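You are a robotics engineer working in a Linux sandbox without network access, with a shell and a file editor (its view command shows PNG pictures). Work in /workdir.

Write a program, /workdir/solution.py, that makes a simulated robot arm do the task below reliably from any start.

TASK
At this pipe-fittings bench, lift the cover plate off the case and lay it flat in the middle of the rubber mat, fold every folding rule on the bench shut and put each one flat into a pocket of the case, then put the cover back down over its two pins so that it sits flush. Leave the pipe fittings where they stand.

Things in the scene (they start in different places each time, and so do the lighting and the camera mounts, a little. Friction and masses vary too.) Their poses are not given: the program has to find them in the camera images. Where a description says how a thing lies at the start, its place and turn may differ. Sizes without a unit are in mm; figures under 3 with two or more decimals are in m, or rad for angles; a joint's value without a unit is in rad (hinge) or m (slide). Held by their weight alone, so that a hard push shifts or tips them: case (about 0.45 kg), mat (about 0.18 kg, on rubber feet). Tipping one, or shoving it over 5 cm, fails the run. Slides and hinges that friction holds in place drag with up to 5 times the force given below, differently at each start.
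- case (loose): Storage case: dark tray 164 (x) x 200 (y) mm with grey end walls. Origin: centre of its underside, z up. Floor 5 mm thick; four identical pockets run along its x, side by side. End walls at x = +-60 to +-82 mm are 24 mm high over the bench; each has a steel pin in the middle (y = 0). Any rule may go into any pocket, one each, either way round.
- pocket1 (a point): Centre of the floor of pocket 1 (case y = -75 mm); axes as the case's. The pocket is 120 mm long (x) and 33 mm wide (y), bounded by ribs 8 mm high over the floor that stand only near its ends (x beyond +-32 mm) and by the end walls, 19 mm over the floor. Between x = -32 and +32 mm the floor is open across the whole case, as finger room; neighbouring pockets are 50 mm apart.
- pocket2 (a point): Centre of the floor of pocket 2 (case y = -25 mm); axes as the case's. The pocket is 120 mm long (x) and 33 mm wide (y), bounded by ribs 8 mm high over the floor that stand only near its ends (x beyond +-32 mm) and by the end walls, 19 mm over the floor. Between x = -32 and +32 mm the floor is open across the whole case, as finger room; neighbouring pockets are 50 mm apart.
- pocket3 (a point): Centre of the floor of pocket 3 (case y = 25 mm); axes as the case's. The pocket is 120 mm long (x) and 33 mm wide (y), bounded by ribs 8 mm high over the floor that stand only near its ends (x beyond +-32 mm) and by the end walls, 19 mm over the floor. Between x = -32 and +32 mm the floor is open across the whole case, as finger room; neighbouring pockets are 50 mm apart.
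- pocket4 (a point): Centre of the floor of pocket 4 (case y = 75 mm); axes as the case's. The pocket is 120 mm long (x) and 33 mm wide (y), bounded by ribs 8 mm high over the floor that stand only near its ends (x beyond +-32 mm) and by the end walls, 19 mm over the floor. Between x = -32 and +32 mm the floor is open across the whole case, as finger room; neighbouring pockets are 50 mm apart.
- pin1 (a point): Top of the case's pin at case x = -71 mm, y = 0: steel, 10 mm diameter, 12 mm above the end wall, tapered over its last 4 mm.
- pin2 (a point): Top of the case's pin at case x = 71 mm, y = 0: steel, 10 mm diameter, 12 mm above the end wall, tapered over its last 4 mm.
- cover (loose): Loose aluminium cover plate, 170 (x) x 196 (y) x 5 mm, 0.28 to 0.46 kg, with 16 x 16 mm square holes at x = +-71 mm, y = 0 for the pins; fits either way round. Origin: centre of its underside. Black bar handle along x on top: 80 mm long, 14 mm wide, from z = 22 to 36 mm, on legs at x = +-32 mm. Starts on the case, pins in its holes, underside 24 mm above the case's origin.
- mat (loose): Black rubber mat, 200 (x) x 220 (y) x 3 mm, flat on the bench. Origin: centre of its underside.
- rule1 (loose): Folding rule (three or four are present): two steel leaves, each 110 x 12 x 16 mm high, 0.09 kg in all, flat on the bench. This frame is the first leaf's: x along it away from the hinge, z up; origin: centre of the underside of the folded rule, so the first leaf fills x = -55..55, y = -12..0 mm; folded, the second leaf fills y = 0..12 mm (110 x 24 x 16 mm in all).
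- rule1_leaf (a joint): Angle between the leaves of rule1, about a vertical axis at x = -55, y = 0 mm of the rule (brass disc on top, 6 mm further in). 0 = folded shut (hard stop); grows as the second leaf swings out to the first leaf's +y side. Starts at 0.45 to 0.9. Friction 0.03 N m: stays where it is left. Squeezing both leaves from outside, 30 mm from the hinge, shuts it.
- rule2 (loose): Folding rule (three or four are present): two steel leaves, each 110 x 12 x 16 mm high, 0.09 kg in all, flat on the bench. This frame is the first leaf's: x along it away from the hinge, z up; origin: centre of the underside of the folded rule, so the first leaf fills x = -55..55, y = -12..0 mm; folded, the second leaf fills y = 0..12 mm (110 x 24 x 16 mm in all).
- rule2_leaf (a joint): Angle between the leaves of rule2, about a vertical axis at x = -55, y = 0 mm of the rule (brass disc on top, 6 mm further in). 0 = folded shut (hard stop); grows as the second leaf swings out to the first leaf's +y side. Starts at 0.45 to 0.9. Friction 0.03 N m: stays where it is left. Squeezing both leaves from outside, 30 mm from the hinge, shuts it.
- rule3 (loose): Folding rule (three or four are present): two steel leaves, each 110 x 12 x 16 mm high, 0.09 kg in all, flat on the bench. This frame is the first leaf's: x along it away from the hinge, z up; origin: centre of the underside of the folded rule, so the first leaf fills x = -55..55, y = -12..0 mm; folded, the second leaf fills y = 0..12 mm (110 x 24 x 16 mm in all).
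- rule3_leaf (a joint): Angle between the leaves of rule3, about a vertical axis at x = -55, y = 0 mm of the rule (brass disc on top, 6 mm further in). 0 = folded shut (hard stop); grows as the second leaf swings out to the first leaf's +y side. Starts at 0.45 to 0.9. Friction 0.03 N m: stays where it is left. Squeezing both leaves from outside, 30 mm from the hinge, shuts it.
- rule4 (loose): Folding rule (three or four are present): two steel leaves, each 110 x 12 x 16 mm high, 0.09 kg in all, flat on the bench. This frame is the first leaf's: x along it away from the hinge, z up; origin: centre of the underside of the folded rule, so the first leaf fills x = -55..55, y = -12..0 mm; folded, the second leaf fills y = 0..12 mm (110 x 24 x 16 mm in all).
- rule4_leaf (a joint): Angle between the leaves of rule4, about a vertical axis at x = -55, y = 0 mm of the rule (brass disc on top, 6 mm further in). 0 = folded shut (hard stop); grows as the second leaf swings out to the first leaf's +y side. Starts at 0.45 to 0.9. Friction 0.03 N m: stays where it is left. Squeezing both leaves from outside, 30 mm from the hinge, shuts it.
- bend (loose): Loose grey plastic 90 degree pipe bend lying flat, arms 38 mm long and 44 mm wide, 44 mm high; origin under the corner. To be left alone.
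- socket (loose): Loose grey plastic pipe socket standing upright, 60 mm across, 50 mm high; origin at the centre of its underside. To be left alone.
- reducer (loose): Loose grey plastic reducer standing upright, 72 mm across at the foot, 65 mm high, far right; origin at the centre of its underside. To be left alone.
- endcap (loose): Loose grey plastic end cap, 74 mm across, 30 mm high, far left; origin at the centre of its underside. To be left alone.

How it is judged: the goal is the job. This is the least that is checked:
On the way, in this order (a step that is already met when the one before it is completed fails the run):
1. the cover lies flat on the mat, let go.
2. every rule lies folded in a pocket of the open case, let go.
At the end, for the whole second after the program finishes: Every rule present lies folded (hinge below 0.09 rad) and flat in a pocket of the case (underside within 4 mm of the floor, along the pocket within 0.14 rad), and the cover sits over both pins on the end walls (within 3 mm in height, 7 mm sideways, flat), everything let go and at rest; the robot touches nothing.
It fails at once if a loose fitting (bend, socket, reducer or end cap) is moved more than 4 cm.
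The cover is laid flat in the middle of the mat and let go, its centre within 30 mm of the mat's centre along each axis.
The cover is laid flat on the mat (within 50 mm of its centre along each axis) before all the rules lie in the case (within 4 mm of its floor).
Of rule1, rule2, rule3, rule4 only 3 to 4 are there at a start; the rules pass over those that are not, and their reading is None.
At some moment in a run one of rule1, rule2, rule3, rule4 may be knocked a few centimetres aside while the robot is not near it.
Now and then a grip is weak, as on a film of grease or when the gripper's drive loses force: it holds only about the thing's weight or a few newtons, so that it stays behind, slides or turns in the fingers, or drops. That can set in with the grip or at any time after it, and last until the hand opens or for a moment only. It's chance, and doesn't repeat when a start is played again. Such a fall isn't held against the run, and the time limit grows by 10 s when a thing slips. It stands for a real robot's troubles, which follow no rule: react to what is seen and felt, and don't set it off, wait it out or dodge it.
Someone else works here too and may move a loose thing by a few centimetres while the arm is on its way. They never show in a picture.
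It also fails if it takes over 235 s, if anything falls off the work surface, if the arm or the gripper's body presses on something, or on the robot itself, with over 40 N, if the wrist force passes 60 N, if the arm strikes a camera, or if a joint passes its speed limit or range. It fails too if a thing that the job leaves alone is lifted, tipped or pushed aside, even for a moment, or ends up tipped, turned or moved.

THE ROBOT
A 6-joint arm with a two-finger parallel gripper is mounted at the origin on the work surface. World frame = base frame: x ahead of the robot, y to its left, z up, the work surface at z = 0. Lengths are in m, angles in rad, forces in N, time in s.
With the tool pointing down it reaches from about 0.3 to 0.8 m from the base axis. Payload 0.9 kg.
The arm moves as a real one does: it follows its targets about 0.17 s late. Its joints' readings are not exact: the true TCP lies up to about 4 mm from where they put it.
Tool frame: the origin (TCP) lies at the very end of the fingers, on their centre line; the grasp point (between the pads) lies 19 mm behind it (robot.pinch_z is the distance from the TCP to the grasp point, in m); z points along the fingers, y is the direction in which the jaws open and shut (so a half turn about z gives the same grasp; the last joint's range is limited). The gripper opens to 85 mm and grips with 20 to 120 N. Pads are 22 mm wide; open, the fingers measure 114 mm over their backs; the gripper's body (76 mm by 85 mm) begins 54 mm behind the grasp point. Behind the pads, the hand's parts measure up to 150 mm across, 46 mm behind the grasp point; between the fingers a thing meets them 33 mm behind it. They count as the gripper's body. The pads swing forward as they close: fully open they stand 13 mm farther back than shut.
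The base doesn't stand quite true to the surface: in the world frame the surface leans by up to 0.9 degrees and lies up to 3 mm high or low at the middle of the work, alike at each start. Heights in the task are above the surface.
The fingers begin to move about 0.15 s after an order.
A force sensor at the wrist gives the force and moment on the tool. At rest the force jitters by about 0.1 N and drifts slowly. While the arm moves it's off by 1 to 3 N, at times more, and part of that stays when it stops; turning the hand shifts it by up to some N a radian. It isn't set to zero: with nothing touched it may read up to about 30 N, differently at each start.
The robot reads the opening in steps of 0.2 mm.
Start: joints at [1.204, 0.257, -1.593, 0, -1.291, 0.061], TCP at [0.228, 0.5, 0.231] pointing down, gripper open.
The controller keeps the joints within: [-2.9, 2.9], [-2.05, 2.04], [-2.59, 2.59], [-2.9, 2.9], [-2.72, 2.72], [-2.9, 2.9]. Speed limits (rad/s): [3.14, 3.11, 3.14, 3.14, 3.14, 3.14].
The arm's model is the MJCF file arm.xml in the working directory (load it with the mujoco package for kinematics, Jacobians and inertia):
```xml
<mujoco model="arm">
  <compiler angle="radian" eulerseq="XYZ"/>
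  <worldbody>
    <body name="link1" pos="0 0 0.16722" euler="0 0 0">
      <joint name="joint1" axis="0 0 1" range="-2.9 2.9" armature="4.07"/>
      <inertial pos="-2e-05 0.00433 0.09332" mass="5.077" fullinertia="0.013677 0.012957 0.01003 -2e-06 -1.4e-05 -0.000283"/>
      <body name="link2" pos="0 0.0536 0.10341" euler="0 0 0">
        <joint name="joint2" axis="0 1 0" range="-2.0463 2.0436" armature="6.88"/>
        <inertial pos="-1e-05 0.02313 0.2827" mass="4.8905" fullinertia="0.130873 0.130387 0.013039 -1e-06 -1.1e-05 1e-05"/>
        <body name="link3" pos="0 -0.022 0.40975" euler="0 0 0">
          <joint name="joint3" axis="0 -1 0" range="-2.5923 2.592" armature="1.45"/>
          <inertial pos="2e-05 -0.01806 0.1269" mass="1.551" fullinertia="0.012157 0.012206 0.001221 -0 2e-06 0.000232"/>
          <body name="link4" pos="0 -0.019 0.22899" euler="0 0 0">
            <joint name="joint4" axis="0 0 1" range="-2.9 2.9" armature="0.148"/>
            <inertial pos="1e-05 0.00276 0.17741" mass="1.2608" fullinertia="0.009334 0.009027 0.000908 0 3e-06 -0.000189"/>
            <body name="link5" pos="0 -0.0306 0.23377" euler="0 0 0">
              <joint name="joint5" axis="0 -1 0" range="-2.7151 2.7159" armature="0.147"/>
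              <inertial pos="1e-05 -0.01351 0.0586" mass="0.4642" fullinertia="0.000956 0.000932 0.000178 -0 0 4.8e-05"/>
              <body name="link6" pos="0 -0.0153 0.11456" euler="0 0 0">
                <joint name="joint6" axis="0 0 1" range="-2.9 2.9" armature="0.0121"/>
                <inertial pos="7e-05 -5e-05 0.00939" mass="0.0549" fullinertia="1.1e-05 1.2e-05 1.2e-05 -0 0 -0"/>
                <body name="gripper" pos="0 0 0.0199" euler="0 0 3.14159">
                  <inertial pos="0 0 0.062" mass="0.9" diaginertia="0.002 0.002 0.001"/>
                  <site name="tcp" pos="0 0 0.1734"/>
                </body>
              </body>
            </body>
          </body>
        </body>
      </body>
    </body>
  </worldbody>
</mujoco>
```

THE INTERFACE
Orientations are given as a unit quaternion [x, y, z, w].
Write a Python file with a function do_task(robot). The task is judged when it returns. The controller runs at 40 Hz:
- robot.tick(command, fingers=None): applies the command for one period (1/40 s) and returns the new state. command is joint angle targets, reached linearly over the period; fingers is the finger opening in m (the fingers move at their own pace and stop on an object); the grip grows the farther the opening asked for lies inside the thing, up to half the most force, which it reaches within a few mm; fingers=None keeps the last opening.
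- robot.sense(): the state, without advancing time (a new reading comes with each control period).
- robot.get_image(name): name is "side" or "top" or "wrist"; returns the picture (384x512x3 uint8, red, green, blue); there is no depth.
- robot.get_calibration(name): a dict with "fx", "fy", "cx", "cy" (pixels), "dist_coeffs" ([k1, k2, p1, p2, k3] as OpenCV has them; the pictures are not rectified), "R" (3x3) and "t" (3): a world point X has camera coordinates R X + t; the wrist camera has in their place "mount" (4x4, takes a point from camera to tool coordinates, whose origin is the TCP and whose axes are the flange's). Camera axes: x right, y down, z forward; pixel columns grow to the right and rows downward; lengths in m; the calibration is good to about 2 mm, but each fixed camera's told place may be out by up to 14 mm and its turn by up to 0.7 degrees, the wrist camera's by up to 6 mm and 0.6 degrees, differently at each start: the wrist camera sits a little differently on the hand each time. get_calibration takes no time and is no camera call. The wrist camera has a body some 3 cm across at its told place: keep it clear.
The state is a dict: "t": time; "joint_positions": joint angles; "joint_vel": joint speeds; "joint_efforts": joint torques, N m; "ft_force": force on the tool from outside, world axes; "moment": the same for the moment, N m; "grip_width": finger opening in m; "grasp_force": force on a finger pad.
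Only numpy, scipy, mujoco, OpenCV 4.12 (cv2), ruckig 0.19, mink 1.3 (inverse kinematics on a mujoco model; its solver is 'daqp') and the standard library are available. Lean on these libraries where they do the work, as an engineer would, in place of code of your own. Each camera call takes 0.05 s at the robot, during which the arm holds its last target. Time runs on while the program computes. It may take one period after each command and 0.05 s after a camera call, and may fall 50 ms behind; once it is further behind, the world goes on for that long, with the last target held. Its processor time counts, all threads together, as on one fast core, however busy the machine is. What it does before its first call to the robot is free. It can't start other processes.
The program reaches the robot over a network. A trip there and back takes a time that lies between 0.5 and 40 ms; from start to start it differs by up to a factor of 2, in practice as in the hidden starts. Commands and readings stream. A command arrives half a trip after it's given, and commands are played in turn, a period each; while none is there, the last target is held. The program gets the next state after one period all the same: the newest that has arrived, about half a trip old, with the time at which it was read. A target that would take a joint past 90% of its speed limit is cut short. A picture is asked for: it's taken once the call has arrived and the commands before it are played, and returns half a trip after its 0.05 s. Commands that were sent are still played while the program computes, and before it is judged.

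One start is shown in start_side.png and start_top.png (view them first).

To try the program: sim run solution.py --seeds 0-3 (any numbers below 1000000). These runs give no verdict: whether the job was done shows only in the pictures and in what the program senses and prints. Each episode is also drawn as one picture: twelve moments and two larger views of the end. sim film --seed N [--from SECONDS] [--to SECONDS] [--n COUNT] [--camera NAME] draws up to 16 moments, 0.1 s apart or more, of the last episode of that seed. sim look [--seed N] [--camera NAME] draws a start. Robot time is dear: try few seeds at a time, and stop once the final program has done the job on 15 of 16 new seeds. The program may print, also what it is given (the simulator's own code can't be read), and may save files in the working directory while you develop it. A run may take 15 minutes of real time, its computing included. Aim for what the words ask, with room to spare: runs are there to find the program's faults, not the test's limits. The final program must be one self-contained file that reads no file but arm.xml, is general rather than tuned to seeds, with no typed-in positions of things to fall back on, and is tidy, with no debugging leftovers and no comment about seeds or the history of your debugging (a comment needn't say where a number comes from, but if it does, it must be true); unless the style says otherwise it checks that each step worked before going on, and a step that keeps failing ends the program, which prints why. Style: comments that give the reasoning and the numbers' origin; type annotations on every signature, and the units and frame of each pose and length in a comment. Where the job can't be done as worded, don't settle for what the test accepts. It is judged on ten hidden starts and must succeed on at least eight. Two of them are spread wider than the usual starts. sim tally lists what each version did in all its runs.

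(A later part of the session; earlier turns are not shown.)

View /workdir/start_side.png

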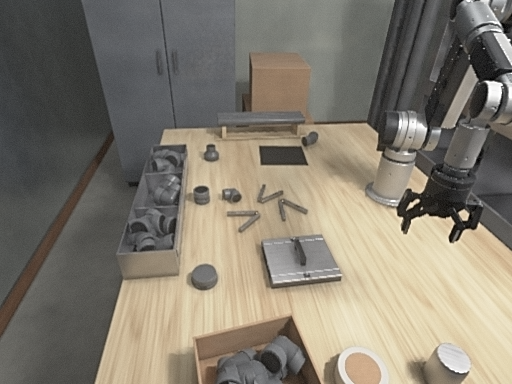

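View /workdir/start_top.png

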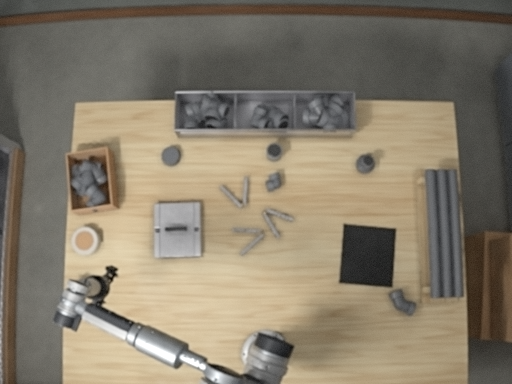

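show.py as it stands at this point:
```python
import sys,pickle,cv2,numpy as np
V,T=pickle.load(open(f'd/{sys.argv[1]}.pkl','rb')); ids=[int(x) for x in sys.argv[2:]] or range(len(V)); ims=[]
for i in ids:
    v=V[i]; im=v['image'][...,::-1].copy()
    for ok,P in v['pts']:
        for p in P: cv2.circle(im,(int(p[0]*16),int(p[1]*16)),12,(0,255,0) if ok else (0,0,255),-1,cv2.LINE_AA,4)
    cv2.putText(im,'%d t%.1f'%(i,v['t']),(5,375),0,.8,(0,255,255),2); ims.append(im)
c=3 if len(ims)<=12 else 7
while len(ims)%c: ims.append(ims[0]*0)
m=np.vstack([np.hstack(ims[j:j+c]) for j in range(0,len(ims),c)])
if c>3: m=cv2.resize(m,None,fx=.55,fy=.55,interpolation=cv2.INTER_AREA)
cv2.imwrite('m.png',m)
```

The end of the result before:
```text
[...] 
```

```bash
cd /workdir; cat > drop2.py <<'EOF'
exec(open('drop.py').read())
def pack_rules(s):
    g=sorted(s.survey(),key=lambda r:so.gap(r.pose,s.case))[0]
    k=int(s.arm.lens['fx']*10); a=k*1.7; d=lambda a:so.flat_pose(.035*np.cos(a),.035*np.sin(a),0,.1*np.sin(3*a))
    s.case=s.case@d(a); print(s.pack(g),s.filled); s.case=s.case@d(a+2)
so.Job.pack_rules=pack_rules
EOF
cat > plan.txt <<'EOF'
{1:lambda t,a,j:so.gap(a.tool(),j.case)>0.03+0.03*(int(a.lens['fx'])%3), 4:lambda t,a,j:a.goal[2]<0.075 and so.gap(a.tool(),j.case)<.06, 5:lambda t,a,j:t>2 and so.gap(a.tool(),j.case)<0.05}
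EOF
sed -i 's/4:lambda t,a,j:a.goal\[2\]<0.075 and so.gap(a.tool(),j.case)<.06, 5:/4:/' plan.txt; sim run drop2.py --seeds 30-33
```

```text
seed 30: ran (96.17 s, 5.69 s of it while the program computed)
  peaks (forces smoothed over 0.04 s; joint_speed as a share of its limit): {'wrist_N': 21.17, 'joint_speed': 0.52}
  printed:
    forced drop 1 14.3 [ 398. -284.   92.]
    The cover slipped out of the fingers.
    True {-0.075}
    forced drop 4 75.5 [ 416. -260.   92.]
    The cover slipped out of the fingers.
    Done: 1 rules are packed and the cover is back on.
    key 400.0176
seed 31: ran (43.07 s, 10.62 s of it while the program computed)
  peaks (forces smoothed over 0.04 s; joint_speed as a share of its limit): {'wrist_N': 10.72, 'joint_speed': 0.52}; upsets: ['mat was moved 18 mm at 24.5 s', 'rule4 knocked at 30.7 s']
  printed:
    forced drop 1 14.1 [434. 244.  89.]
    The cover slipped out of the fingers.
    Stopped: cannot see the mat past the cover.
    key 375.5757
seed 32: ran (90.72 s, 3.52 s of it while the program computed)
  peaks (forces smoothed over 0.04 s; joint_speed as a share of its limit): {'wrist_N': 17.87, 'joint_speed': 0.54}; upsets: ['rule4 knocked at 19.9 s']
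  printed:
    forced drop 1 14.2 [396. 290.  88.]
    The cover slipped out of the fingers.
    True {-0.075}
    The grip is weak.
    Done: 1 rules are packed and the cover is back on.
    key 430.6024
seed 33: ran (95.37 s, 6.63 s of it while the program computed)
  peaks (forces smoothed over 0.04 s; joint_speed as a share of its limit): {'wrist_N': 19.28, 'joint_speed': 0.52}; upsets: ['mat was moved 18 mm at 23.0 s', 'rule1 knocked at 60.0 s']
  printed:
    forced drop 1 13.8 [429. 247.  89.]
    The cover slipped out of the fingers.
    True {-0.075}
    The cover slipped out of the fingers.
    Done: 1 rules are packed and the cover is back on.
    key 395.3116
seed 30 drawn, picture: /workdir/pics/film_38_30.png
seed 31 drawn, picture: /workdir/pics/film_38_31.png
seed 32 drawn, picture: /workdir/pics/film_38_32.png
seed 33 drawn, picture: /workdir/pics/film_38_33.png
4 run
```

```bash
cd /workdir; for k in 375.5757 395.3116 400.0176; do echo == $k; awk '$1>13.5' d/$k.log | grep -vE "_rule|cover.*-> None|fingers|track|straddle|roomiest" | cut -c1-180|head -64; done; python show.py 375.5757 5 6 7 8 9 10 11 12 13 14 15 16
```

View /workdir/m.png

```text
== 375.5757
14.1 FORCED DROP
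17.2 fit_slab (v5, cover, [339.4 148.2 9.6 y47.8 t0.000,0.000], ~) -> [337.8 148.5 11.7 y46.9 t0.155,-0.015] q 125/125 138/138
17.2 cover_is_on  -> False 
18.6 fit_slab (v6, cover, [337.8 148.5 11.7 y46.9 t0.155,-0.015], ~) -> [337.4 149.1 11.7 y46.9 t0.154,-0.016] q 104/112 99/111
20.6 lower (, 0.0233, 0.0400) -> False goal [334.  146.2  23.3] err [-0.2 -0.1  0.5]
22.0 pick_cover  -> [4.3 0.0 11.8 y-0.0 t-0.154,0.000] 
26.7 fit_slab (v7, mat, [549.7 -330.9 -0.4 y80.0 t0.000,0.000], ~) -> None 
28.4 fit_slab (v8, mat, [551.7 -325.9 -0.4 y80.0 t0.000,0.000], ~) -> None 
29.9 fit_slab (v9, mat, [550.7 -320.9 -0.4 y80.0 t0.000,0.000], ~) -> None 
31.5 fit_slab (v10, mat, [546.7 -312.9 -0.4 y83.0 t0.000,0.000], ~) -> None 
33.1 fit_slab (v11, mat, [542.7 -313.9 -0.4 y83.0 t0.000,0.000], ~) -> None 
35.0 fit_slab (v12, mat, [547.7 -314.9 -0.4 y83.0 t0.000,0.000], ~) -> None 
36.7 fit_slab (v13, mat, [552.7 -315.9 -0.4 y83.0 t0.000,0.000], ~) -> None 
38.3 fit_slab (v14, mat, [557.7 -316.9 -0.4 y83.0 t0.000,0.000], ~) -> None 
39.9 fit_slab (v15, mat, [547.7 -314.9 -0.4 y83.0 t0.000,0.000], ~) -> None 
41.8 fit_slab (v16, mat, [552.7 -315.9 -0.4 y83.0 t0.000,0.000], ~) -> None 
41.8 sight_past_cover !! TaskFailed('cannot see the mat past the cover')
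== 395.3116
13.8 FORCED DROP
16.9 fit_slab (v5, cover, [331.8 163.7 9.6 y48.7 t0.000,0.000], ~) -> [327.6 161.5 11.5 y49.0 t0.143,-0.016] q 126/126 139/139
16.9 cover_is_on  -> False 
18.1 fit_slab (v6, cover, [327.6 161.5 11.5 y49.0 t0.143,-0.016], ~) -> [327.1 161.8 11.7 y49.0 t0.137,-0.015] q 107/109 72/82
19.6 lower (, 0.0234, 0.0400) -> False goal [324.1 159.1  23.4] err [-0.2 -0.1  0.5]
21.0 pick_cover  -> [3.8 0.0 11.9 y0.0 t-0.136,0.000] 
25.3 fit_slab (v7, mat, [380.9 -337.2 -0.4 y90.0 t0.000,0.000], ~) -> None 
27.2 fit_slab (v8, mat, [397.9 -335.2 -0.4 y93.0 t0.000,0.000], ~) -> None 
28.0 fit_slab (v9, cover, [398.0 -339.0 86.2 y-87.0 t0.137,0.000], ~) -> [397.9 -339.6 86.1 y-87.7 t0.142,-0.007] q 61/61 57/66
28.1 fit_slab (v9, mat, [405.9 -336.2 -0.4 y90.0 t0.000,0.000], ~) -> None 
29.7 fit_slab (v10, mat, [404.9 -337.2 -0.4 y90.0 t0.000,0.000], ~) -> None 
31.1 fit_slab (v11, mat, [400.9 -335.2 -0.4 y93.0 t0.000,0.000], ~) -> None 
31.1 sight_past_cover  -> ([400.9 -335.2 -0.4 y93.0 t0.000,0.000], [4.4 0.1 12.0 y0.6 t-0.142,0.007], False) 
37.9 lower (, 0.0106) -> True goal [ 400.8 -330.8   29.4] err [ 0.3 -0.4 -0.2]
40.1 fit_slab (v12, cover, [400.3 -339.6 17.2 y-87.0 t0.000,0.000], ~) -> [401.2 -336.3 7.2 y-86.6 t0.011,0.007] q 121/121 137/137
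40.3 fit_slab (v13, mat, [405.9 -336.2 -0.4 y90.0 t0.000,0.000], ~) -> [404.3 -336.5 2.2 y90.8 t-0.009,-0.005] q 81/81 102/103
40.3 cover_is_on  -> True 
47.9 survey  -> (R([606.0 78.3 0.9 y36.0 t0.000,0.000] a0.63), R([589.5 -35.0 0.9 y-27.0 t0.000,0.000] a0.63), R([490.8 -78.6 0.9 y121.5 t0.000,0.000] a0.58)) 
52.5 lower (, 0.0059, 0.0150) -> False goal [584.8  65.9   5.9] err [ 0.  -0.6  0.2]
57.9 lower (, 0.0059, 0.0150) -> False goal [601.2  77.5   5.9] err [-0.  -0.   0.2]
61.4 fit_slab (v23, case, [477.9 293.4 -0.4 y83.5 t0.000,0.000], ~) -> [476.7 294.2 -0.5 y84.0 t-0.006,0.001] q 14/14 38/52
62.4 fit_slab (v24, case, [475.7 293.2 -0.5 y84.0 t0.000,0.000], ~) -> [476.9 294.2 -0.8 y83.9 t-0.003,-0.001] q 14/14 55/67
65.3 lower (, 0.0062) -> True goal [551.4 286.    9.9] err [-0.1  0.3  0. ]
67.7 fit_slab (v25, case, [478.9 293.2 -0.8 y83.9 t0.000,0.000], ~) -> [477.8 293.4 -0.4 y84.2 t-0.007,-0.011] q 34/34 117/137
67.9 pack  -> True 
71.0 fit_slab (v26, cover, [400.2 -337.3 7.2 y-86.6 t0.000,0.000], ~) -> [401.2 -336.2 7.0 y-86.6 t0.012,0.007] q 120/120 137/137
72.4 fit_slab (v27, cover, [401.2 -336.2 7.0 y-86.6 t0.012,0.007], ~) -> [401.6 -335.6 6.8 y-86.6 t0.009,0.009] q 88/88 82/82
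73.8 lower (, 0.0188, 0.0400) -> False goal [ 401.3 -335.3   18.8] err [-0.2  0.   0.4]
75.1 pick_cover  -> [0.2 -0.0 12.2 y0.0 t-0.009,0.000] 
78.1 fit_slab (v28, cover, [399.8 -336.0 10.8 y-86.6 t0.000,0.000], ~) -> [400.2 -335.8 7.2 y-87.2 t0.012,0.007] q 120/120 137/137
78.1 cover_is_on  -> False 
79.5 fit_slab (v29, cover, [400.2 -335.8 7.2 y-87.2 t0.012,0.007], ~) -> [400.5 -335.0 6.8 y-87.2 t0.008,0.009] q 88/88 82/82
80.9 lower (, 0.0188, 0.0400) -> False goal [ 400.2 -334.8   18.8] err [-0.1  0.1  0.4]
82.2 pick_cover  -> [0.2 -0.0 12.2 y0.0 t-0.008,0.000] 
86.1 fit_slab (v30, cover, [478.2 310.5 76.9 y84.9 t0.008,-0.000], ~) -> [478.1 310.4 76.7 y84.8 t0.004,0.002] q 59/62 66/68
86.2 fit_slab (v30, case, [478.8 315.3 -0.6 y84.9 t0.000,0.000], ~) -> None 
87.0 fit_slab (v31, cover, [477.2 297.7 76.2 y84.8 t0.003,0.003], ~) -> [477.2 297.7 76.5 y84.8 t0.002,0.005] q 59/61 67/68
87.0 fit_slab (v31, case, [477.8 302.3 -0.6 y84.9 t0.000,0.000], ~) -> None 
87.8 fit_slab (v32, cover, [476.4 284.6 76.6 y84.8 t0.003,0.005], ~) -> [476.3 284.5 76.6 y84.7 t-0.000,0.003] q 60/61 68/68
87.8 fit_slab (v32, case, [479.8 292.3 -0.6 y84.9 t0.000,0.000], ~) -> None 
88.6 fit_slab (v33, cover, [478.2 274.4 76.6 y84.7 t-0.000,0.003], ~) -> [478.2 274.5 76.5 y84.7 t0.000,0.002] q 59/61 68/68
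88.6 fit_slab (v33, case, [478.8 294.3 -0.6 y84.9 t0.000,0.000], ~) -> [479.1 292.9 -1.1 y84.5 t-0.005,-0.001] q 14/14 50/50
88.6 sight_past_cover  -> ([479.1 292.9 -1.1 y84.5 t-0.005,-0.001], [0.0 -0.1 12.2 y0.3 t-0.000,-0.002], True) 
91.5 lower (, 0.0311) -> True goal [479.2 293.   36.9] err [ 0.4  0.4 -0.2]
93.7 fit_slab (v34, cover, [481.5 292.4 24.5 y84.5 t0.000,0.000], ~) -> [480.4 292.2 24.1 y84.3 t-0.006,-0.010] q 118/119 136/136
93.7 cover_is_on  -> True 
== 400.0176
14.3 FORCED DROP
17.5 fit_slab (v5, cover, [340.5 -190.7 13.0 y-49.7 t0.000,0.000], ~) -> [336.4 -187.3 15.4 y-51.7 t0.171,-0.004] q 128/128 127/138
17.5 cover_is_on  -> False 
18.7 fit_slab (v6, cover, [336.4 -187.3 15.4 y-51.7 t0.171,-0.004], ~) -> [336.6 -186.6 15.2 y-51.6 t0.176,-0.001] q 109/116 92/110
20.2 lower (, 0.0267, 0.0400) -> False goal [ 333.4 -182.6   26.7] err [-0.2 -0.1  0.4]
21.5 pick_cover  -> [4.9 -0.0 11.7 y-0.0 t-0.175,0.000] 
25.9 fit_slab (v7, mat, [408.8 390.2 3.0 y80.0 t0.000,0.000], ~) -> [411.9 389.6 -2.3 y81.6 t-0.004,-0.001] q 8/8 55/55
25.9 sight_past_cover  -> ([411.9 389.6 -2.3 y81.6 t-0.004,-0.001], [4.9 -0.0 11.7 y-0.0 t-0.175,0.000], False) 
33.1 lower (, 0.0084) -> True goal [411.2 384.8  28.6] err [ 0.5  0.6 -0.2]
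35.2 fit_slab (v8, cover, [417.3 392.3 16.8 y81.6 t0.000,0.000], ~) -> [413.8 389.7 2.7 y81.2 t-0.005,-0.011] q 124/124 137/137
35.5 fit_slab (v9, mat, [410.9 388.6 -2.3 y81.6 t0.000,0.000], ~) -> [411.8 389.2 -2.2 y81.5 t-0.006,-0.010] q 87/87 103/103
35.5 cover_is_on  -> True 
43.0 survey  -> (R([532.0 114.4 0.4 y-52.5 t0.000,0.000] a0.79), R([438.5 16.4 0.4 y-79.5 t0.000,0.000] a0.68), R([580.9 -71.3 0.4 y-99.0 t0.000,0.000] a0.52)) 
48.0 lower (, 0.0052, 0.0150) -> False goal [585.5 -45.1   5.2] err [-0.1  0.5  0.1]
53.4 lower (, 0.0058, 0.0150) -> False goal [583.2 -65.8   5.8] err [-0.1 -0.2  0.1]
56.8 fit_slab (v19, case, [439.8 -342.5 3.0 y94.9 t0.000,0.000], ~) -> [436.7 -341.8 3.1 y92.7 t-0.007,0.001] q 14/14 58/59
57.9 fit_slab (v20, case, [435.7 -339.8 3.1 y92.7 t0.000,0.000], ~) -> [435.5 -341.2 2.9 y92.5 t-0.002,0.002] q 14/14 56/65
61.0 lower (, 0.0105) -> True goal [ 510.4 -337.7   12.5] err [-0.  -0.1 -0. ]
63.5 fit_slab (v21, case, [434.5 -342.2 2.9 y92.5 t0.000,0.000], ~) -> [435.2 -341.9 3.4 y92.3 t-0.006,-0.000] q 29/29 145/148
65.5 pack  -> True 
68.3 fit_slab (v22, cover, [412.8 388.7 2.7 y81.2 t0.000,0.000], ~) -> [413.7 389.7 2.5 y81.2 t-0.003,-0.009] q 123/123 137/137
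69.7 fit_slab (v23, cover, [413.7 389.7 2.5 y81.2 t-0.003,-0.009], ~) -> [413.4 390.1 2.3 y81.3 t-0.007,-0.008] q 110/110 90/93
71.0 lower (, 0.0143, 0.0400) -> False goal [413.2 390.3  14.3] err [ 0.1 -0.4  0.4]
72.3 pick_cover  -> [-0.2 -0.0 12.3 y-0.0 t0.008,0.000] 
75.5 FORCED DROP
76.2 sight_past_cover !! Dropped()
81.5 fit_slab (v27, cover, [430.8 -274.0 10.5 y-83.8 t0.000,0.000], ~) -> [431.0 -290.3 34.1 y-86.4 t-0.203,0.103] q 128/128 142/142
81.5 cover_is_on  -> False 
83.2 fit_slab (v28, cover, [431.0 -290.3 34.1 y-86.4 t-0.203,0.103], ~) -> [431.7 -289.7 34.4 y-86.5 t-0.195,0.098] q 85/86 82/82
84.8 lower (, 0.0457, 0.0400) -> False goal [ 429.2 -295.5   45.7] err [-0.2  0.1  0.4]
86.1 pick_cover  -> [-5.6 -0.0 11.5 y-0.0 t0.195,0.000] 
87.1 fit_slab (v29, cover, [430.9 -283.4 91.7 y-86.9 t-0.195,-0.000], ~) -> [433.4 -283.2 91.3 y-87.1 t-0.205,0.049] q 51/62 70/70
87.2 fit_slab (v29, case, [434.2 -323.0 3.2 y93.1 t0.000,0.000], ~) -> None 
88.1 fit_slab (v30, cover, [435.6 -298.9 92.0 y-87.1 t-0.204,0.049], ~) -> [435.3 -299.0 92.7 y-87.0 t-0.198,0.066] q 59/59 70/70
88.1 fit_slab (v30, case, [436.2 -342.0 3.2 y93.1 t0.000,0.000], ~) -> [435.9 -341.9 3.3 y92.6 t-0.002,-0.000] q 24/24 48/50
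89.0 fit_slab (v31, cover, [437.1 -318.0 92.6 y-87.4 t-0.198,0.066], ~) -> [436.9 -318.0 92.7 y-87.4 t-0.196,0.070] q 59/59 70/70
89.1 fit_slab (v31, case, [434.9 -342.9 3.3 y92.6 t0.000,0.000], ~) -> [435.8 -341.6 3.4 y92.6 t-0.001,-0.000] q 28/28 52/52
89.1 sight_past_cover  -> ([435.8 -341.6 3.4 y92.6 t-0.001,-0.000], [-5.7 -2.1 11.0 y0.0 t0.196,-0.070], True) 
92.4 lower (, 0.0344) -> True goal [ 434.  -347.3   56.4] err [ 0.3 -0.5 -0.3]
94.5 fit_slab (v32, cover, [432.2 -346.1 45.1 y-87.4 t0.000,0.000], ~) -> [434.4 -343.3 27.3 y-87.9 t0.012,0.001] q 125/125 138/138
94.5 cover_is_on  -> True
```

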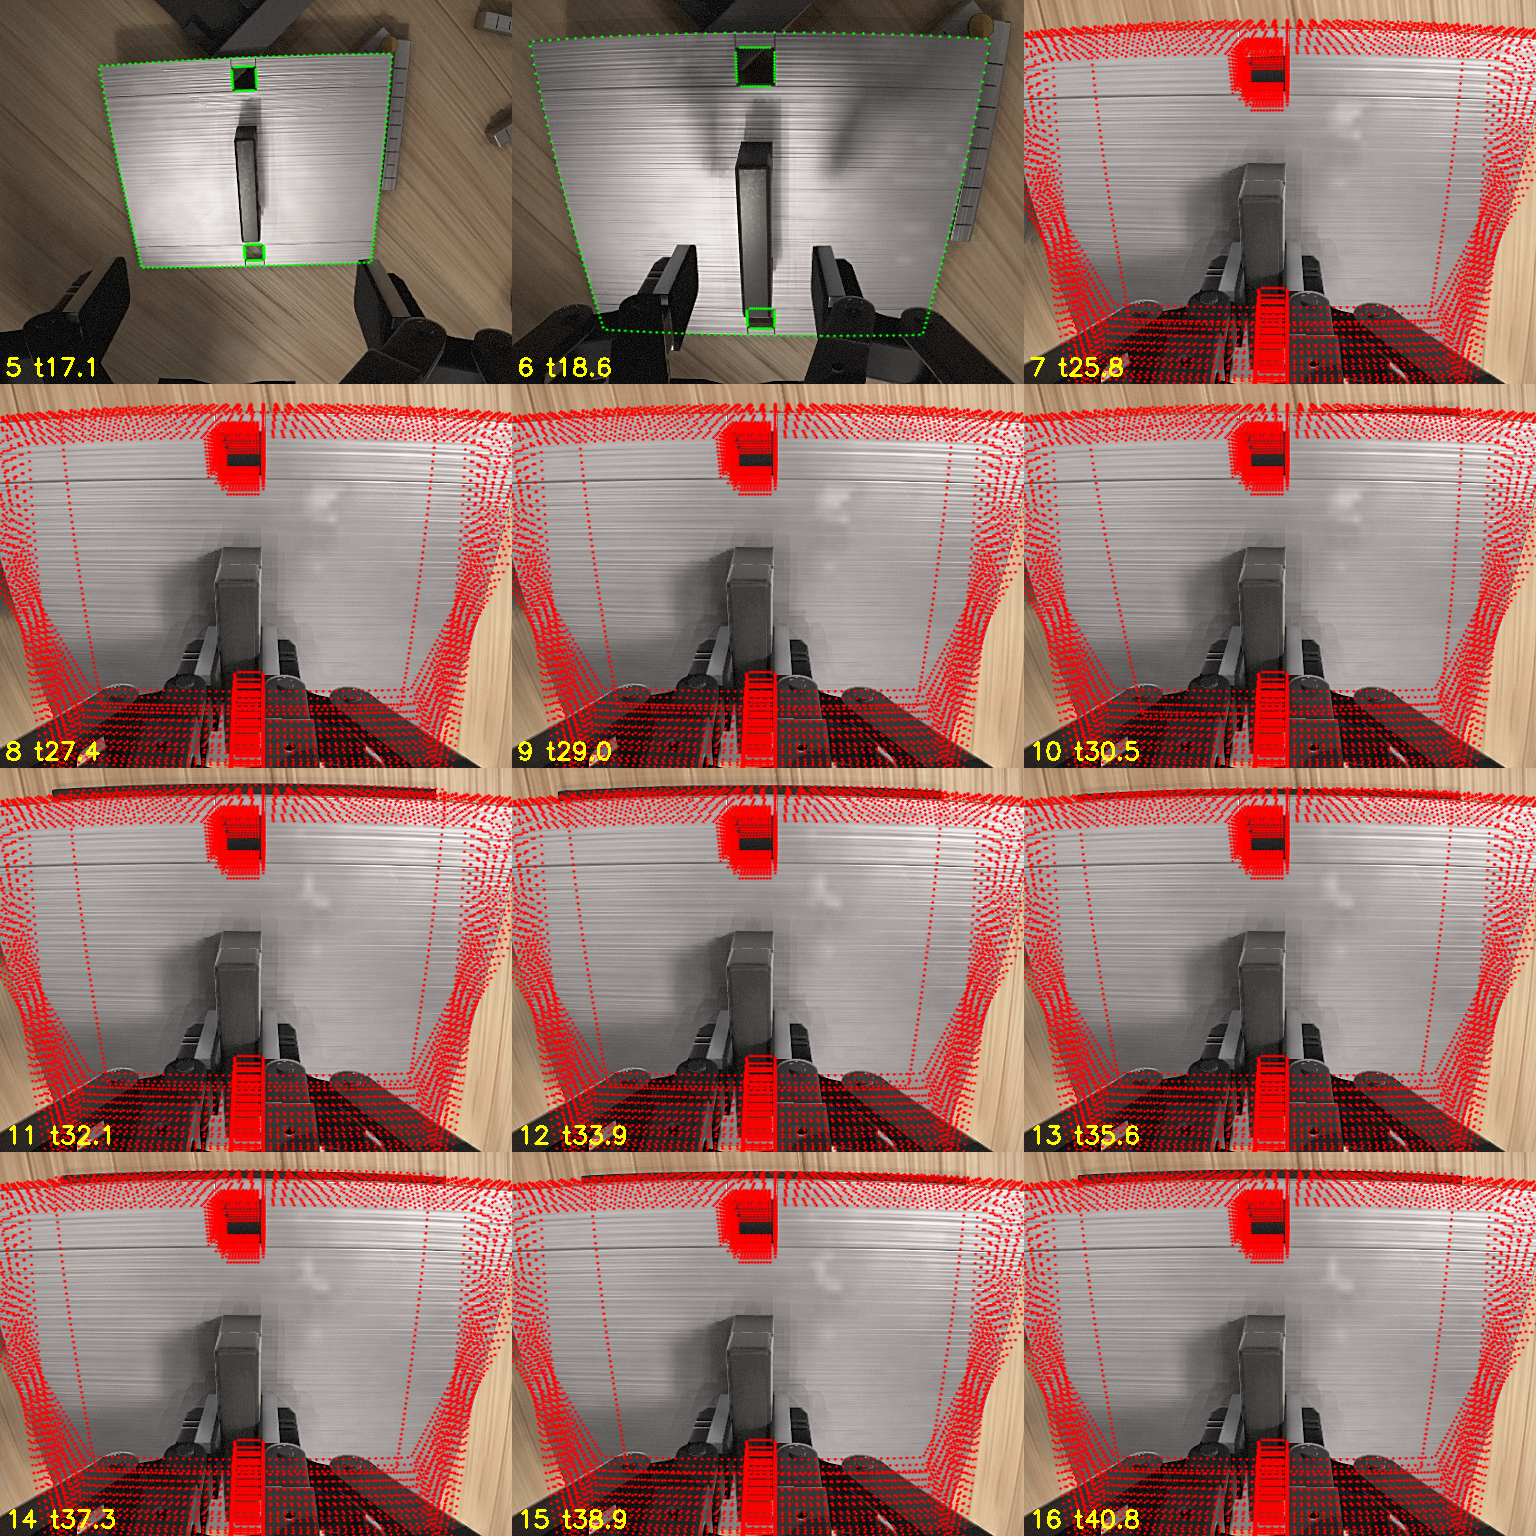

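```bash
cd /workdir && wc -l solution.py && sed -n 1,480p solution.py
```

```bash
cd /workdir && sed -n 480,920p solution.py
```

```bash
cd /workdir && sed -n '920,$p' solution.py; cat drop2.py; cat ed.py
```

```text
1355 solution.py
"""Take the cover off the case, fold and pack the rules, and put the cover back.

The top camera only says roughly where the case and the mat are. Everything that is
gripped or filled is measured with the wrist camera just before the hand gets there, so
that the arm's own position error cancels and a thing that was moved is found again.
Every action is followed by a look, and is repeated if it did not work.

Units: m, rad, s and N; px for pictures. "World" is the robot's base frame as the joint
readings give it. A pose is a 4x4 matrix from a thing's frame to the world, unless its
comment names another frame. A goal is (x, y, z, yaw): the TCP in the world, with the tool
pointing down and its x axis (the camera's side) at yaw about the world's z.
"""

from dataclasses import dataclass
from typing import Any, Callable, Iterable, Iterator, Sequence

import cv2
import mink
import mujoco
import numpy as np
from ruckig import InputParameter, Ruckig, Trajectory
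from scipy.optimize import least_squares
from scipy.spatial import KDTree

Array = np.ndarray

# Sizes from the task description: m, in each thing's own frame.
COVER_HALF = (0.085, 0.098)
COVER_TOP = 0.005
HANDLE_MIDDLE, HANDLE_TOP = 0.029, 0.036
PIN_X, PIN_TOP, HOLE_HALF = 0.071, 0.036, 0.008
CASE_HALF = (0.082, 0.100)
FLOOR_TOP, WALL_TOP = 0.005, 0.024
POCKET_HALF = (0.060, 0.0165)
POCKET_YS = (-0.075, -0.025, 0.025, 0.075)
MAT_HALF = (0.100, 0.110)
MAT_TOP = 0.003
LEAF_LENGTH, LEAF_WIDTH, RULE_TOP = 0.110, 0.012, 0.016
FEWEST_RULES = 3

# The gripper, from the task description: m, tool frame.
FULL_OPENING = 0.085
PAD_HALF = 0.011
FINGER_THICKNESS = 0.0145  # (114 mm over the backs - 85 mm) / 2
PAD_RETREAT = 0.013  # how far the open pads stand behind the shut ones

REACH = (0.28, 0.80)  # m from the base axis, with the tool pointing down
PERIOD = 1 / 40  # s
TIME_LIMIT = 235.0  # s
SLIP_ALLOWANCE = 10.0  # s that the limit grows by when a thing slips
CARRY_HEIGHT = 0.075  # m, underside over the bench: 10 mm above the tallest fitting
# The arm's momentum gave up to 3 N per mm/s in trial touches on the bench, so wherever a
# contact is possible the hand creeps, to stay well below the 60 N limit.
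CREEP = 0.012  # m/s
FIRM_GRIP = 30.0  # N on a pad: half of what a full grip reads
CONTACT_FORCE = 6.0  # N: twice the force sensor's usual error in motion


class TaskFailed(Exception):
    """A step keeps failing; the message says which."""


class Dropped(Exception):
    """The held thing has left the fingers."""


# ------------------------------------------------------------------------------ geometry


def transform(step: Sequence[float]) -> Array:
    """4x4 matrix from a translation (m) followed by a rotation vector (rad)."""
    matrix = np.eye(4)
    matrix[:3, :3] = cv2.Rodrigues(np.array(step[3:6], float))[0]
    matrix[:3, 3] = step[:3]
    return matrix


def flat_pose(x: float, y: float, z: float, yaw: float = 0.0) -> Array:
    """Level pose at (x, y, z) m, turned by yaw rad, in the frame the numbers are given in."""
    return transform((x, y, z, 0.0, 0.0, yaw))


def tool_pose(goal: Array) -> Array:
    """Pose of the tool in the world at a goal."""
    return flat_pose(*goal) @ np.diag([1.0, -1.0, -1.0, 1.0])


def apply(pose: Array, points: Any) -> Array:
    """Points (..., 3; m) taken from a pose's own frame to its parent frame."""
    return np.asarray(points, float) @ pose[:3, :3].T + pose[:3, 3]


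def yaw_of(pose: Array) -> float:
    """Heading (rad) of a pose's x axis in its parent frame."""
    return float(np.arctan2(pose[1, 0], pose[0, 0]))


def tilt_of(pose: Array) -> float:
    """Angle (rad) between a pose's z axis and its parent's."""
    return float(np.arccos(np.clip(pose[2, 2], -1.0, 1.0)))


def levelled(pose: Array) -> Array:
    """The same place and heading without the tilt."""
    return flat_pose(*pose[:3, 3], yaw_of(pose))


def gap(first: Array, second: Array) -> float:
    """Horizontal distance (m) between the origins of two poses in the same frame."""
    return float(np.linalg.norm(first[:2, 3] - second[:2, 3]))


def half_turn_wrap(angle: float) -> float:
    """An angle (rad) reduced to +-pi/2: all things here fit either way round."""
    return (angle + np.pi / 2) % np.pi - np.pi / 2


def corners(half: Sequence[float], z: float, x: float = 0.0, y: float = 0.0) -> Array:
    """Corners (4, 3; m) of a level rectangle of given half sizes centred on (x, y, z)."""
    signs = np.array([(-1, -1), (1, -1), (1, 1), (-1, 1)])
    return np.c_[signs * np.asarray(half) + (x, y), np.full(4, z)]


def box(half: Sequence[float], height: float) -> Array:
    """Corners (8, 3; m) of a box that stands on the origin of its frame."""
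    return np.vstack([corners(half, 0.0), corners(half, height)])


def edge(start: Array, end: Array, spacing: float = 0.004) -> Array:
    """Samples (n, 2, 3; m) of a straight edge: each a point and one 1 mm further along it."""
    length = np.linalg.norm(end - start)
    along = np.linspace(0.002, length - 0.002, max(2, round(length / spacing)))
    return start + (along[:, None] + (0.0, 0.001))[..., None] * (end - start) / length


def outline(polygon: Array) -> Array:
    """Edge samples all round a polygon (n, 3; m): every 4 mm, and closer on short sides."""
    return np.vstack([edge(a, b, np.clip(np.linalg.norm(b - a) / 14, 0.0015, 0.004))
                      for a, b in zip(polygon, np.roll(polygon, -1, 0))])


# Kinds of samples: a step in tone that runs along a thing's x or y, or a thin dark line.
ALONG_X, ALONG_Y, DARK_LINE = range(3)


def kinds_of(samples: Array) -> Array:
    """ALONG_X or ALONG_Y for each edge sample (m, in the thing's own frame)."""
    return np.argmax(abs(samples[:, 1, :2] - samples[:, 0, :2]), axis=1)


# A rule's frame here: origin at the centre of the underside of the folded rule, x along the
# line that halves the angle between the leaves, away from the hinge.
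def leaf_pose(side: int, angle: float) -> Array:
    """Pose in the rule's frame of the leaf on the +y (1) or -y (-1) side; origin at the hinge."""
    return flat_pose(-LEAF_LENGTH / 2, 0.0, 0.0, side * angle / 2)


def leaf_top(side: int) -> Array:
    """Top face (4, 3; m) of a leaf in its own frame: hinge, inner tip, outer tip, outer heel."""
    bevel = 0.0005  # m all round, as measured in wrist pictures
    half = (LEAF_LENGTH / 2 - bevel, side * (LEAF_WIDTH / 2 - bevel))
    return corners(half, RULE_TOP, LEAF_LENGTH / 2, side * LEAF_WIDTH / 2)


def leaf_marks(side: int, is_open: bool) -> tuple[Array, Array]:
    """Samples (m, leaf's frame) and kinds of a leaf's top edges and of its centimetre marks."""
    hinge, inner_tip, outer_tip, heel = leaf_top(side)
    edges = [edge(heel, outer_tip), edge(inner_tip, outer_tip, 0.0015),
             edge(hinge + 0.2 * (heel - hinge), heel, 0.001)]
    if is_open:  # the inner edge shows from the end of the brass disc on
        edges.append(edge(hinge + 0.2 * (inner_tip - hinge), inner_tip))
    # The marks give the distance and the pitch. Those at 2 to 9 cm read alike from both ends.
    marks = np.vstack([edge(*np.array([(x, side * y, RULE_TOP) for y in (0.003, 0.009)]))
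                       for x in np.linspace(0.02, 0.09, 8)])
    kinds = np.r_[kinds_of(np.vstack(edges)), np.full(len(marks), DARK_LINE)]
    return np.vstack([*edges, marks]), kinds


@dataclass
class Rule:
    pose: Array  # rule's frame to world, m
    angle: float  # rad between the leaves
    support: float = 0.0  # share of its edges and marks that the picture bore out

    def leaves(self) -> list[Array]:
        """The two top faces (4, 3; m, world)."""
        return [apply(self.pose @ leaf_pose(side, self.angle), leaf_top(side)) for side in (1, -1)]

    def lowest(self) -> float:
        """Height (m, world) of its lowest corner."""
        return float(np.vstack(self.leaves())[:, 2].min() - RULE_TOP)

    def width_at(self, distance: float) -> float:
        """Width (m) over both leaves at a distance (m) from the hinge."""
        half = max(self.angle, 0.0) / 2
        return 2 * (distance * np.tan(half) + LEAF_WIDTH / np.cos(half))


# How far a guessed pose may be out: x, y, z (m) and turns about them (rad), in its own frame.
LYING_FLAT = np.array([0.01, 0.01, 0.005, 0.015, 0.015, 0.1])
LYING_ANYHOW = np.array([0.01, 0.01, 0.02, 0.15, 0.15, 0.1])
IN_THE_FINGERS = np.array([0.005, 0.001, 0.005, 0.01, 0.05, 0.01])  # the pads centre and square it
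AT_KNOWN_HEIGHT = np.array([0.01, 0.01, 0.0005, 0.006, 0.006, 0.1])


@dataclass(frozen=True)
class Slab:
    """How a rectangular thing looks from above; lengths in m, in its own frame."""

    name: str
    half: tuple[float, float]
    top: float
    edges: Array
    spread: Array
    shiny: bool  # bright as well as grey, which tells the cover from what it lies on


COVER = Slab("cover", COVER_HALF, COVER_TOP, np.vstack(
    [outline(corners(COVER_HALF, COVER_TOP))]
    + [outline(corners((HOLE_HALF, HOLE_HALF), COVER_TOP, x)) for x in (-PIN_X, PIN_X)]
), LYING_ANYHOW, True)
CASE = Slab("case", CASE_HALF, WALL_TOP, np.vstack(
    [outline(corners((CASE_HALF[0] - PIN_X, CASE_HALF[1]), WALL_TOP, x)) for x in (-PIN_X, PIN_X)]
), AT_KNOWN_HEIGHT, False)  # the height comes from tapping the cover
MAT = Slab("mat", MAT_HALF, MAT_TOP, outline(corners(MAT_HALF, MAT_TOP)), LYING_FLAT, False)


# ------------------------------------------------------------------------------ pictures


class View:
    """One picture, with the pose of the camera that took it and the pixels that can be used."""

    def __init__(self, image: Array, lens: dict[str, Any], camera: Array) -> None:
        self.lens = lens
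        self.camera = camera  # camera frame to world, m
        rgb = image.astype(np.float32)
        red, blue = rgb[..., 0], rgb[..., 2]
        luma = cv2.cvtColor(rgb, cv2.COLOR_RGB2GRAY)
        # The wood is orange and all the things are neutral. As a ratio, this holds in shadow.
        warmth = cv2.blur(red - blue, (3, 3)) / cv2.blur(red + blue + 10, (3, 3))
        self.tones = np.dstack([luma, warmth])
        # Colour comes softer than brightness, so it is smoothed and weighted more.
        self.contrast = np.dstack([cv2.GaussianBlur(luma, (0, 0), 0.6),
                                   cv2.GaussianBlur(2 * (red - blue), (0, 0), 1.0)])
        self.usable = np.zeros(luma.shape, np.uint8)
        self.usable[3:-3, 3:-3] = 1

    def project(self, points: Array) -> Array:
        """Pixels (..., 2) of points (..., 3; m, world)."""
        local = (points - self.camera[:3, 3]) @ self.camera[:3, :3]
        x, y = local[..., 0] / local[..., 2], local[..., 1] / local[..., 2]
        k1, k2, p1, p2, k3 = self.lens["dist_coeffs"]
        r2 = np.minimum(x * x + y * y, 1.2)  # far outside the picture the model folds back
        radial = 1 + r2 * (k1 + r2 * (k2 + r2 * k3))
        u = x * radial + 2 * p1 * x * y + p2 * (r2 + 2 * x * x)
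        v = y * radial + 2 * p2 * x * y + p1 * (r2 + 2 * y * y)
        return np.stack([self.lens["fx"] * u + self.lens["cx"],
                         self.lens["fy"] * v + self.lens["cy"]], -1)

    def hide(self, solid: Array) -> None:
        """Leave out what lies behind the convex hull of some points (n, 3; m, world)."""
        # The lens bends straight edges, so points along them are projected too.
        shares = np.linspace(0, 1, 5)[:, None, None, None]
        dense = (shares * solid[:, None] + (1 - shares) * solid[None]).reshape(-1, 3)
        cv2.fillConvexPoly(self.usable, cv2.convexHull(self.project(dense).astype(np.int32)), 0)

    def shows(self, pixels: Array) -> Array:
        """Whether each pixel (n, m, 2) is in the picture and not hidden."""
        return cv2.remap(self.usable, pixels.astype(np.float32), None, cv2.INTER_NEAREST) > 0

    def find_edges(self, samples: Array, kinds: Array, reach: float) -> tuple[Array, ...]:
        """Look within reach (px) across each sample (n, 2, 3; m, world) for its step or line.

        Returns the pixels found, the edges' normals, which samples show, and which were found.
        """
        ends = self.project(samples)
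        at, along = ends[:, 0], ends[:, 1] - ends[:, 0]
        along /= np.linalg.norm(along, axis=1, keepdims=True)
        normal = along[:, ::-1] * (1, -1)
        offsets = np.arange(-reach - 2, reach + 2.01, 0.5)
        across = at[:, None] + offsets[:, None] * normal[:, None]
        profile = np.mean([  # three lines side by side, against noise and wood grain
            cv2.remap(self.contrast, (across + shift * along[:, None]).astype(np.float32), None,
                      cv2.INTER_LINEAR, borderMode=cv2.BORDER_REPLICATE)
            for shift in (-1.5, 0.0, 1.5)], axis=0)
        slope = np.linalg.norm(profile[:, 4:-2] - profile[:, 2:-4], axis=2)
        dip = np.minimum(profile[:, 6:, 0], profile[:, :-6, 0]) - profile[:, 3:-3, 0]
        strength, offsets = np.where((kinds == DARK_LINE)[:, None], dip, slope), offsets[3:-3]
        strength = strength * self.shows(across[:, 3:-3])
        nearness = np.exp(-0.5 * (offsets / reach) ** 2)
        best = 1 + np.argmax((strength * nearness)[:, 1:-1], axis=1)
        before, peak, after = (strength[np.arange(len(at)), best + k] for k in (-1, 0, 1))
        vertex = 0.5 * (before - after) / np.minimum(before - 2 * peak + after, -1e-6)
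        found = at + (offsets[best] + 0.5 * np.clip(vertex, -1, 1))[:, None] * normal
        shown = self.shows(at[:, None] + [[-2], [2]] * normal[:, None]).all(axis=1)
        noise = 1.5 + 0.03 * profile[..., 0].mean(axis=1)  # grey levels per px; more in the light
        return found, normal, shown, shown & (peak > noise)


class Plan:
    """Pictures merged into a map of a level plane; columns run along world x, rows along y."""

    def __init__(self, views: Iterable[View], centre: Sequence[float], half: Sequence[float],
                 z: float, cell: float) -> None:
        """centre, half, z and cell: m, world."""
        self.cell = cell
        xs, ys = (np.arange(c - h, c + h, cell) for c, h in zip(centre, half))
        self.points = np.stack([*np.meshgrid(xs, ys), np.full((len(ys), len(xs)), z)], -1)
        count, grey, light = np.zeros((3, len(ys), len(xs)), np.float32)
        for view in views:
            pixels = view.project(self.points).astype(np.float32)
            seen = view.shows(pixels)
            if not seen.any():
                continue
            luma, warmth = cv2.split(cv2.remap(view.tones, pixels, None, cv2.INTER_LINEAR))
            # Exposure and tint change from picture to picture, so the wood is the reference.
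            # In sample pictures neutral things were about 0.15 less warm than the wood.
            wood = np.percentile(warmth[seen], 80)
            count += seen
            grey += seen * np.clip((wood - warmth - 0.05) / 0.06, 0, 1)
            light += seen * luma / np.median(luma[seen & (warmth > wood - 0.03)])
        self.seen = count > 0
        self.grey = grey / np.maximum(count, 1)  # 0 wood ... 1 neutral
        self.light = light / np.maximum(count, 1)  # brightness as a share of the wood's

    def shiny(self) -> Array:
        """1 where it is neutral and about as bright as the wood, 0 where dark or wooden."""
        return self.grey * np.clip((self.light - 0.5) / 0.2, 0, 1)

    def inside(self, polygon: Array, margin: float = 0.0) -> Array:
        """Which cells lie in a convex polygon (n, 3; m, world) or within margin (m) of it."""
        outside = np.ones(self.seen.shape, np.uint8)
        cells = (polygon[:, :2] - self.points[0, 0, :2]) / self.cell
        cv2.fillConvexPoly(outside, np.round(cells * 16).astype(np.int32), 0, shift=4)
        return cv2.distanceTransform(outside, cv2.DIST_L2, 3) * self.cell <= margin

    def dull(self, dark: float = 0.4) -> Array:
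        """1 where it is neutral or below a share dark of the wood's light: glare tints the mat."""
        return np.maximum(self.grey, np.clip(0.5 + (dark - self.light) / 0.1, 0, 1))

    def bulky(self, across: float) -> Array:
        """The part of the grey map that is, or out of sight may be, more than across (m) wide."""
        size = 2 * round(across / 2 / self.cell) + 1
        disc = cv2.getStructuringElement(cv2.MORPH_ELLIPSE, (size, size))
        unsure = np.pad(np.maximum(self.grey, ~self.seen), size, constant_values=1)
        return cv2.morphologyEx(unsure, cv2.MORPH_OPEN, disc)[size:-size, size:-size] * self.seen

    def obstacles(self, rule: Rule) -> Array:
        """Points (n, 3; m, world) on the outlines of all things but a rule."""
        taken = self.grey > 0.5
        for leaf in rule.leaves():
            taken &= ~self.inside(leaf, 0.004)
        speck = np.ones((3, 3))
        taken = cv2.morphologyEx(taken.astype(np.uint8), cv2.MORPH_OPEN, speck)
        # Fittings reach up to the fingers' wider links, and must not be brushed: 6 mm more.
        tall = (taken & (self.bulky(0.034) > 0.5)).astype(np.uint8)
        taken |= cv2.dilate(tall, speck, iterations=round(0.006 / self.cell))
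        return self.points[cv2.morphologyEx(taken, cv2.MORPH_GRADIENT, speck) & taken > 0]

    def match_slab(self, slab: Slab, evidence: Array, yaws: Array) -> Array:
        """Level pose at which a slab's top best covers the evidence (0...1 per cell).

        Where too little is seen to decide, the middle of the plan and of the yaws (rad) wins.
        """
        votes = ((2 * evidence - 1) * self.seen).astype(np.float32)
        off_centre = np.linalg.norm(self.points - self.points.mean(axis=(0, 1)), axis=2) / self.cell
        radius = int(np.hypot(*slab.half) / self.cell) + 1
        y, x = np.mgrid[-radius:radius + 1, -radius:radius + 1] * self.cell
        best, pose = -np.inf, np.eye(4)
        for yaw in yaws:
            beyond = np.maximum(abs(x * np.cos(yaw) + y * np.sin(yaw)) - slab.half[0],
                                abs(y * np.cos(yaw) - x * np.sin(yaw)) - slab.half[1])
            kernel = np.clip(0.5 - beyond / self.cell, 0, 1)
            scores = cv2.filter2D(votes, -1, kernel, borderType=cv2.BORDER_CONSTANT)
            scores = scores - 0.5 * (off_centre + radius * abs(yaw - yaws.mean()))
            _, score, _, (column, row) = cv2.minMaxLoc(scores)
            if score > best:
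                best, pose = score, flat_pose(*(self.points[row, column] - (0, 0, slab.top)), yaw)
        return pose

    def match_rules(self, evidence: Array) -> list[Rule]:
        """Level rules that the evidence (0...1 per cell) shows, the clearest first.

        From every possible hinge each leaf is scored in every direction, as the evidence on
        it less that just outside it; a rule is the best pair up to 1.15 rad apart.
        """
        step = np.radians(3)
        headings, openings = np.arange(0, 2 * np.pi, step), 23
        pad = int(0.13 / self.cell)
        stride = evidence.shape[1] + 2 * pad
        along = np.linspace(0.014, 0.104, 7)
        # Probes (m, frame of the +y leaf): along its middle, beside it, and past both ends.
        probes = np.array([(x, 0.006) for x in along] + [(x, 0.018) for x in along[::2]]
                          + [(-0.006, 0.006), (0.116, 0.006)])
        weights = np.float32([1 / 7] * 7 + [-0.15] * 4 + [-0.2] * 2)
        offsets = {}
        for side in (1, -1):
            turned = np.exp(1j * headings)[:, None] * (probes @ (1, side * 1j)) / self.cell
            offsets[side] = (np.round(turned.imag) * stride + np.round(turned.real)).astype(int)
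        evidence = evidence.astype(np.float32)
        size = 2 * round(0.008 / self.cell) + 1  # the brass hinge is up to 8 mm from grey
        rows, columns = np.nonzero(cv2.dilate(evidence, np.ones((size, size))) > 0.6)
        rules: list[Rule] = []
        while len(rows) and len(rules) < 6:  # four rules, and room for false matches
            flat = np.pad(cv2.GaussianBlur(evidence, (0, 0), 0.002 / self.cell), pad).ravel()
            hinges = (rows + pad) * stride + columns + pad
            left, right = (np.array([weights @ flat[row[:, None] + hinges] for row in offsets[s]])
                           for s in (1, -1))
            alive = np.minimum(left.max(axis=0), right.max(axis=0)) > 0.3
            rows, columns, left, right = rows[alive], columns[alive], left[:, alive], right[:, alive]
            if not alive.any():
                break
            pairs = np.array([right + np.roll(left, -k, axis=0) for k in range(openings)]) / 2
            opening, heading, hinge = np.unravel_index(np.argmax(pairs), pairs.shape)
            score = float(pairs.max())
            if score < 0.5:
                break
            angle = opening * step
            x, y, z = self.points[rows[hinge], columns[hinge]]
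            pose = flat_pose(x, y, z - RULE_TOP, headings[heading] + angle / 2)
            rules.append(Rule(pose @ flat_pose(LEAF_LENGTH / 2, 0, 0), angle, score))
            for leaf in rules[-1].leaves():
                evidence[self.inside(leaf, 0.004)] = 0
        return rules


def fit_edges(views: Sequence[View], model: Callable[[Array, View], Array], kinds: Array,
              spread: Array, reaches: Sequence[float], fewest: int,
              optional: Sequence[int] = ()) -> tuple[Array, float] | None:
    """Parameters that lay a model's edges on those in the pictures, and the share that agree.

    model gives the edge samples (m, world) for some parameters and a view; the parameters are
    expected to be 0 +- spread. The search narrows through reaches (px). Each view must show
    at least the fewest samples, and bear out every kind but the optional ones, or there is
    no fit.
    """
    def misses(params: Array, matches: list[tuple[Array, ...]]) -> list[Array]:
        return [((view.project(model(params, view)[good, 0]) - found[good]) * normal[good]).sum(1)
                for view, (found, normal, _, good) in zip(views, matches)]

    def residuals(scaled: Array, matches: list[tuple[Array, ...]], reach: float) -> Array:
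        miss = np.concatenate(misses(scaled * spread, matches))
        soft = miss / (1 + (4 * miss / reach) ** 2) ** 0.3  # stray edges count for less
        # Neighbouring samples err alike: count a view as 25 readings good to 0.5 px.
        return np.r_[soft * np.sqrt(25 * len(views) / len(miss)) / 0.5, scaled]

    params = np.zeros(len(spread))
    for reach in reaches:
        matches = [view.find_edges(model(params, view), kinds, reach) for view in views]
        if min(good.sum() for *_, good in matches) < fewest / 2:
            return None
        params = spread * least_squares(residuals, params / spread, args=(matches, reach),
                                        ftol=1e-4, xtol=1e-4, max_nfev=12).x
    matches = [view.find_edges(model(params, view), kinds, 1.6 * reach) for view in views]
    shares = []
    for miss, (_, _, shown, good) in zip(misses(params, matches), matches):
        if shown.sum() < fewest:
            return None
        # Edges of one direction would fit anywhere along it, so every kind has to agree.
        for group in kinds == np.setdiff1d(kinds, optional)[:, None]:
            shares.append((abs(miss[group[good]]) < 0.7 * reach).sum() / max(4, (shown & group).sum()))
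    return (params, float(np.mean(shares))) if min(shares) > 0.6 else None


REACHES = (14.0, 10.0, 6.0, 4.0, 3.0)  # px, for slabs


def fit_slab(view: View, slab: Slab, guess: Array, spread: Array,
             support: float = 0.0) -> Array | None:
    """Pose of a slab within about 14 px of a guess; None unless a share support of it agrees."""
    fit = fit_edges([view], lambda p, _: apply(guess @ transform(p), slab.edges),
                    kinds_of(slab.edges), spread, REACHES, 45)  # 45 samples: nearly a whole side
    return None if fit is None or fit[1] < support else guess @ transform(fit[0])


def rough_slab(view: View, slab: Slab, guess: Array) -> Array:
    """Level pose, to a few mm, of a slab that lies within about 10 cm of a guessed pose."""
    plan = Plan([view], guess[:2, 3], (0.22, 0.22), guess[2, 3] + slab.top, 0.003)
    # The cover may have fallen and turned; the case and the mat are only ever nudged.
```

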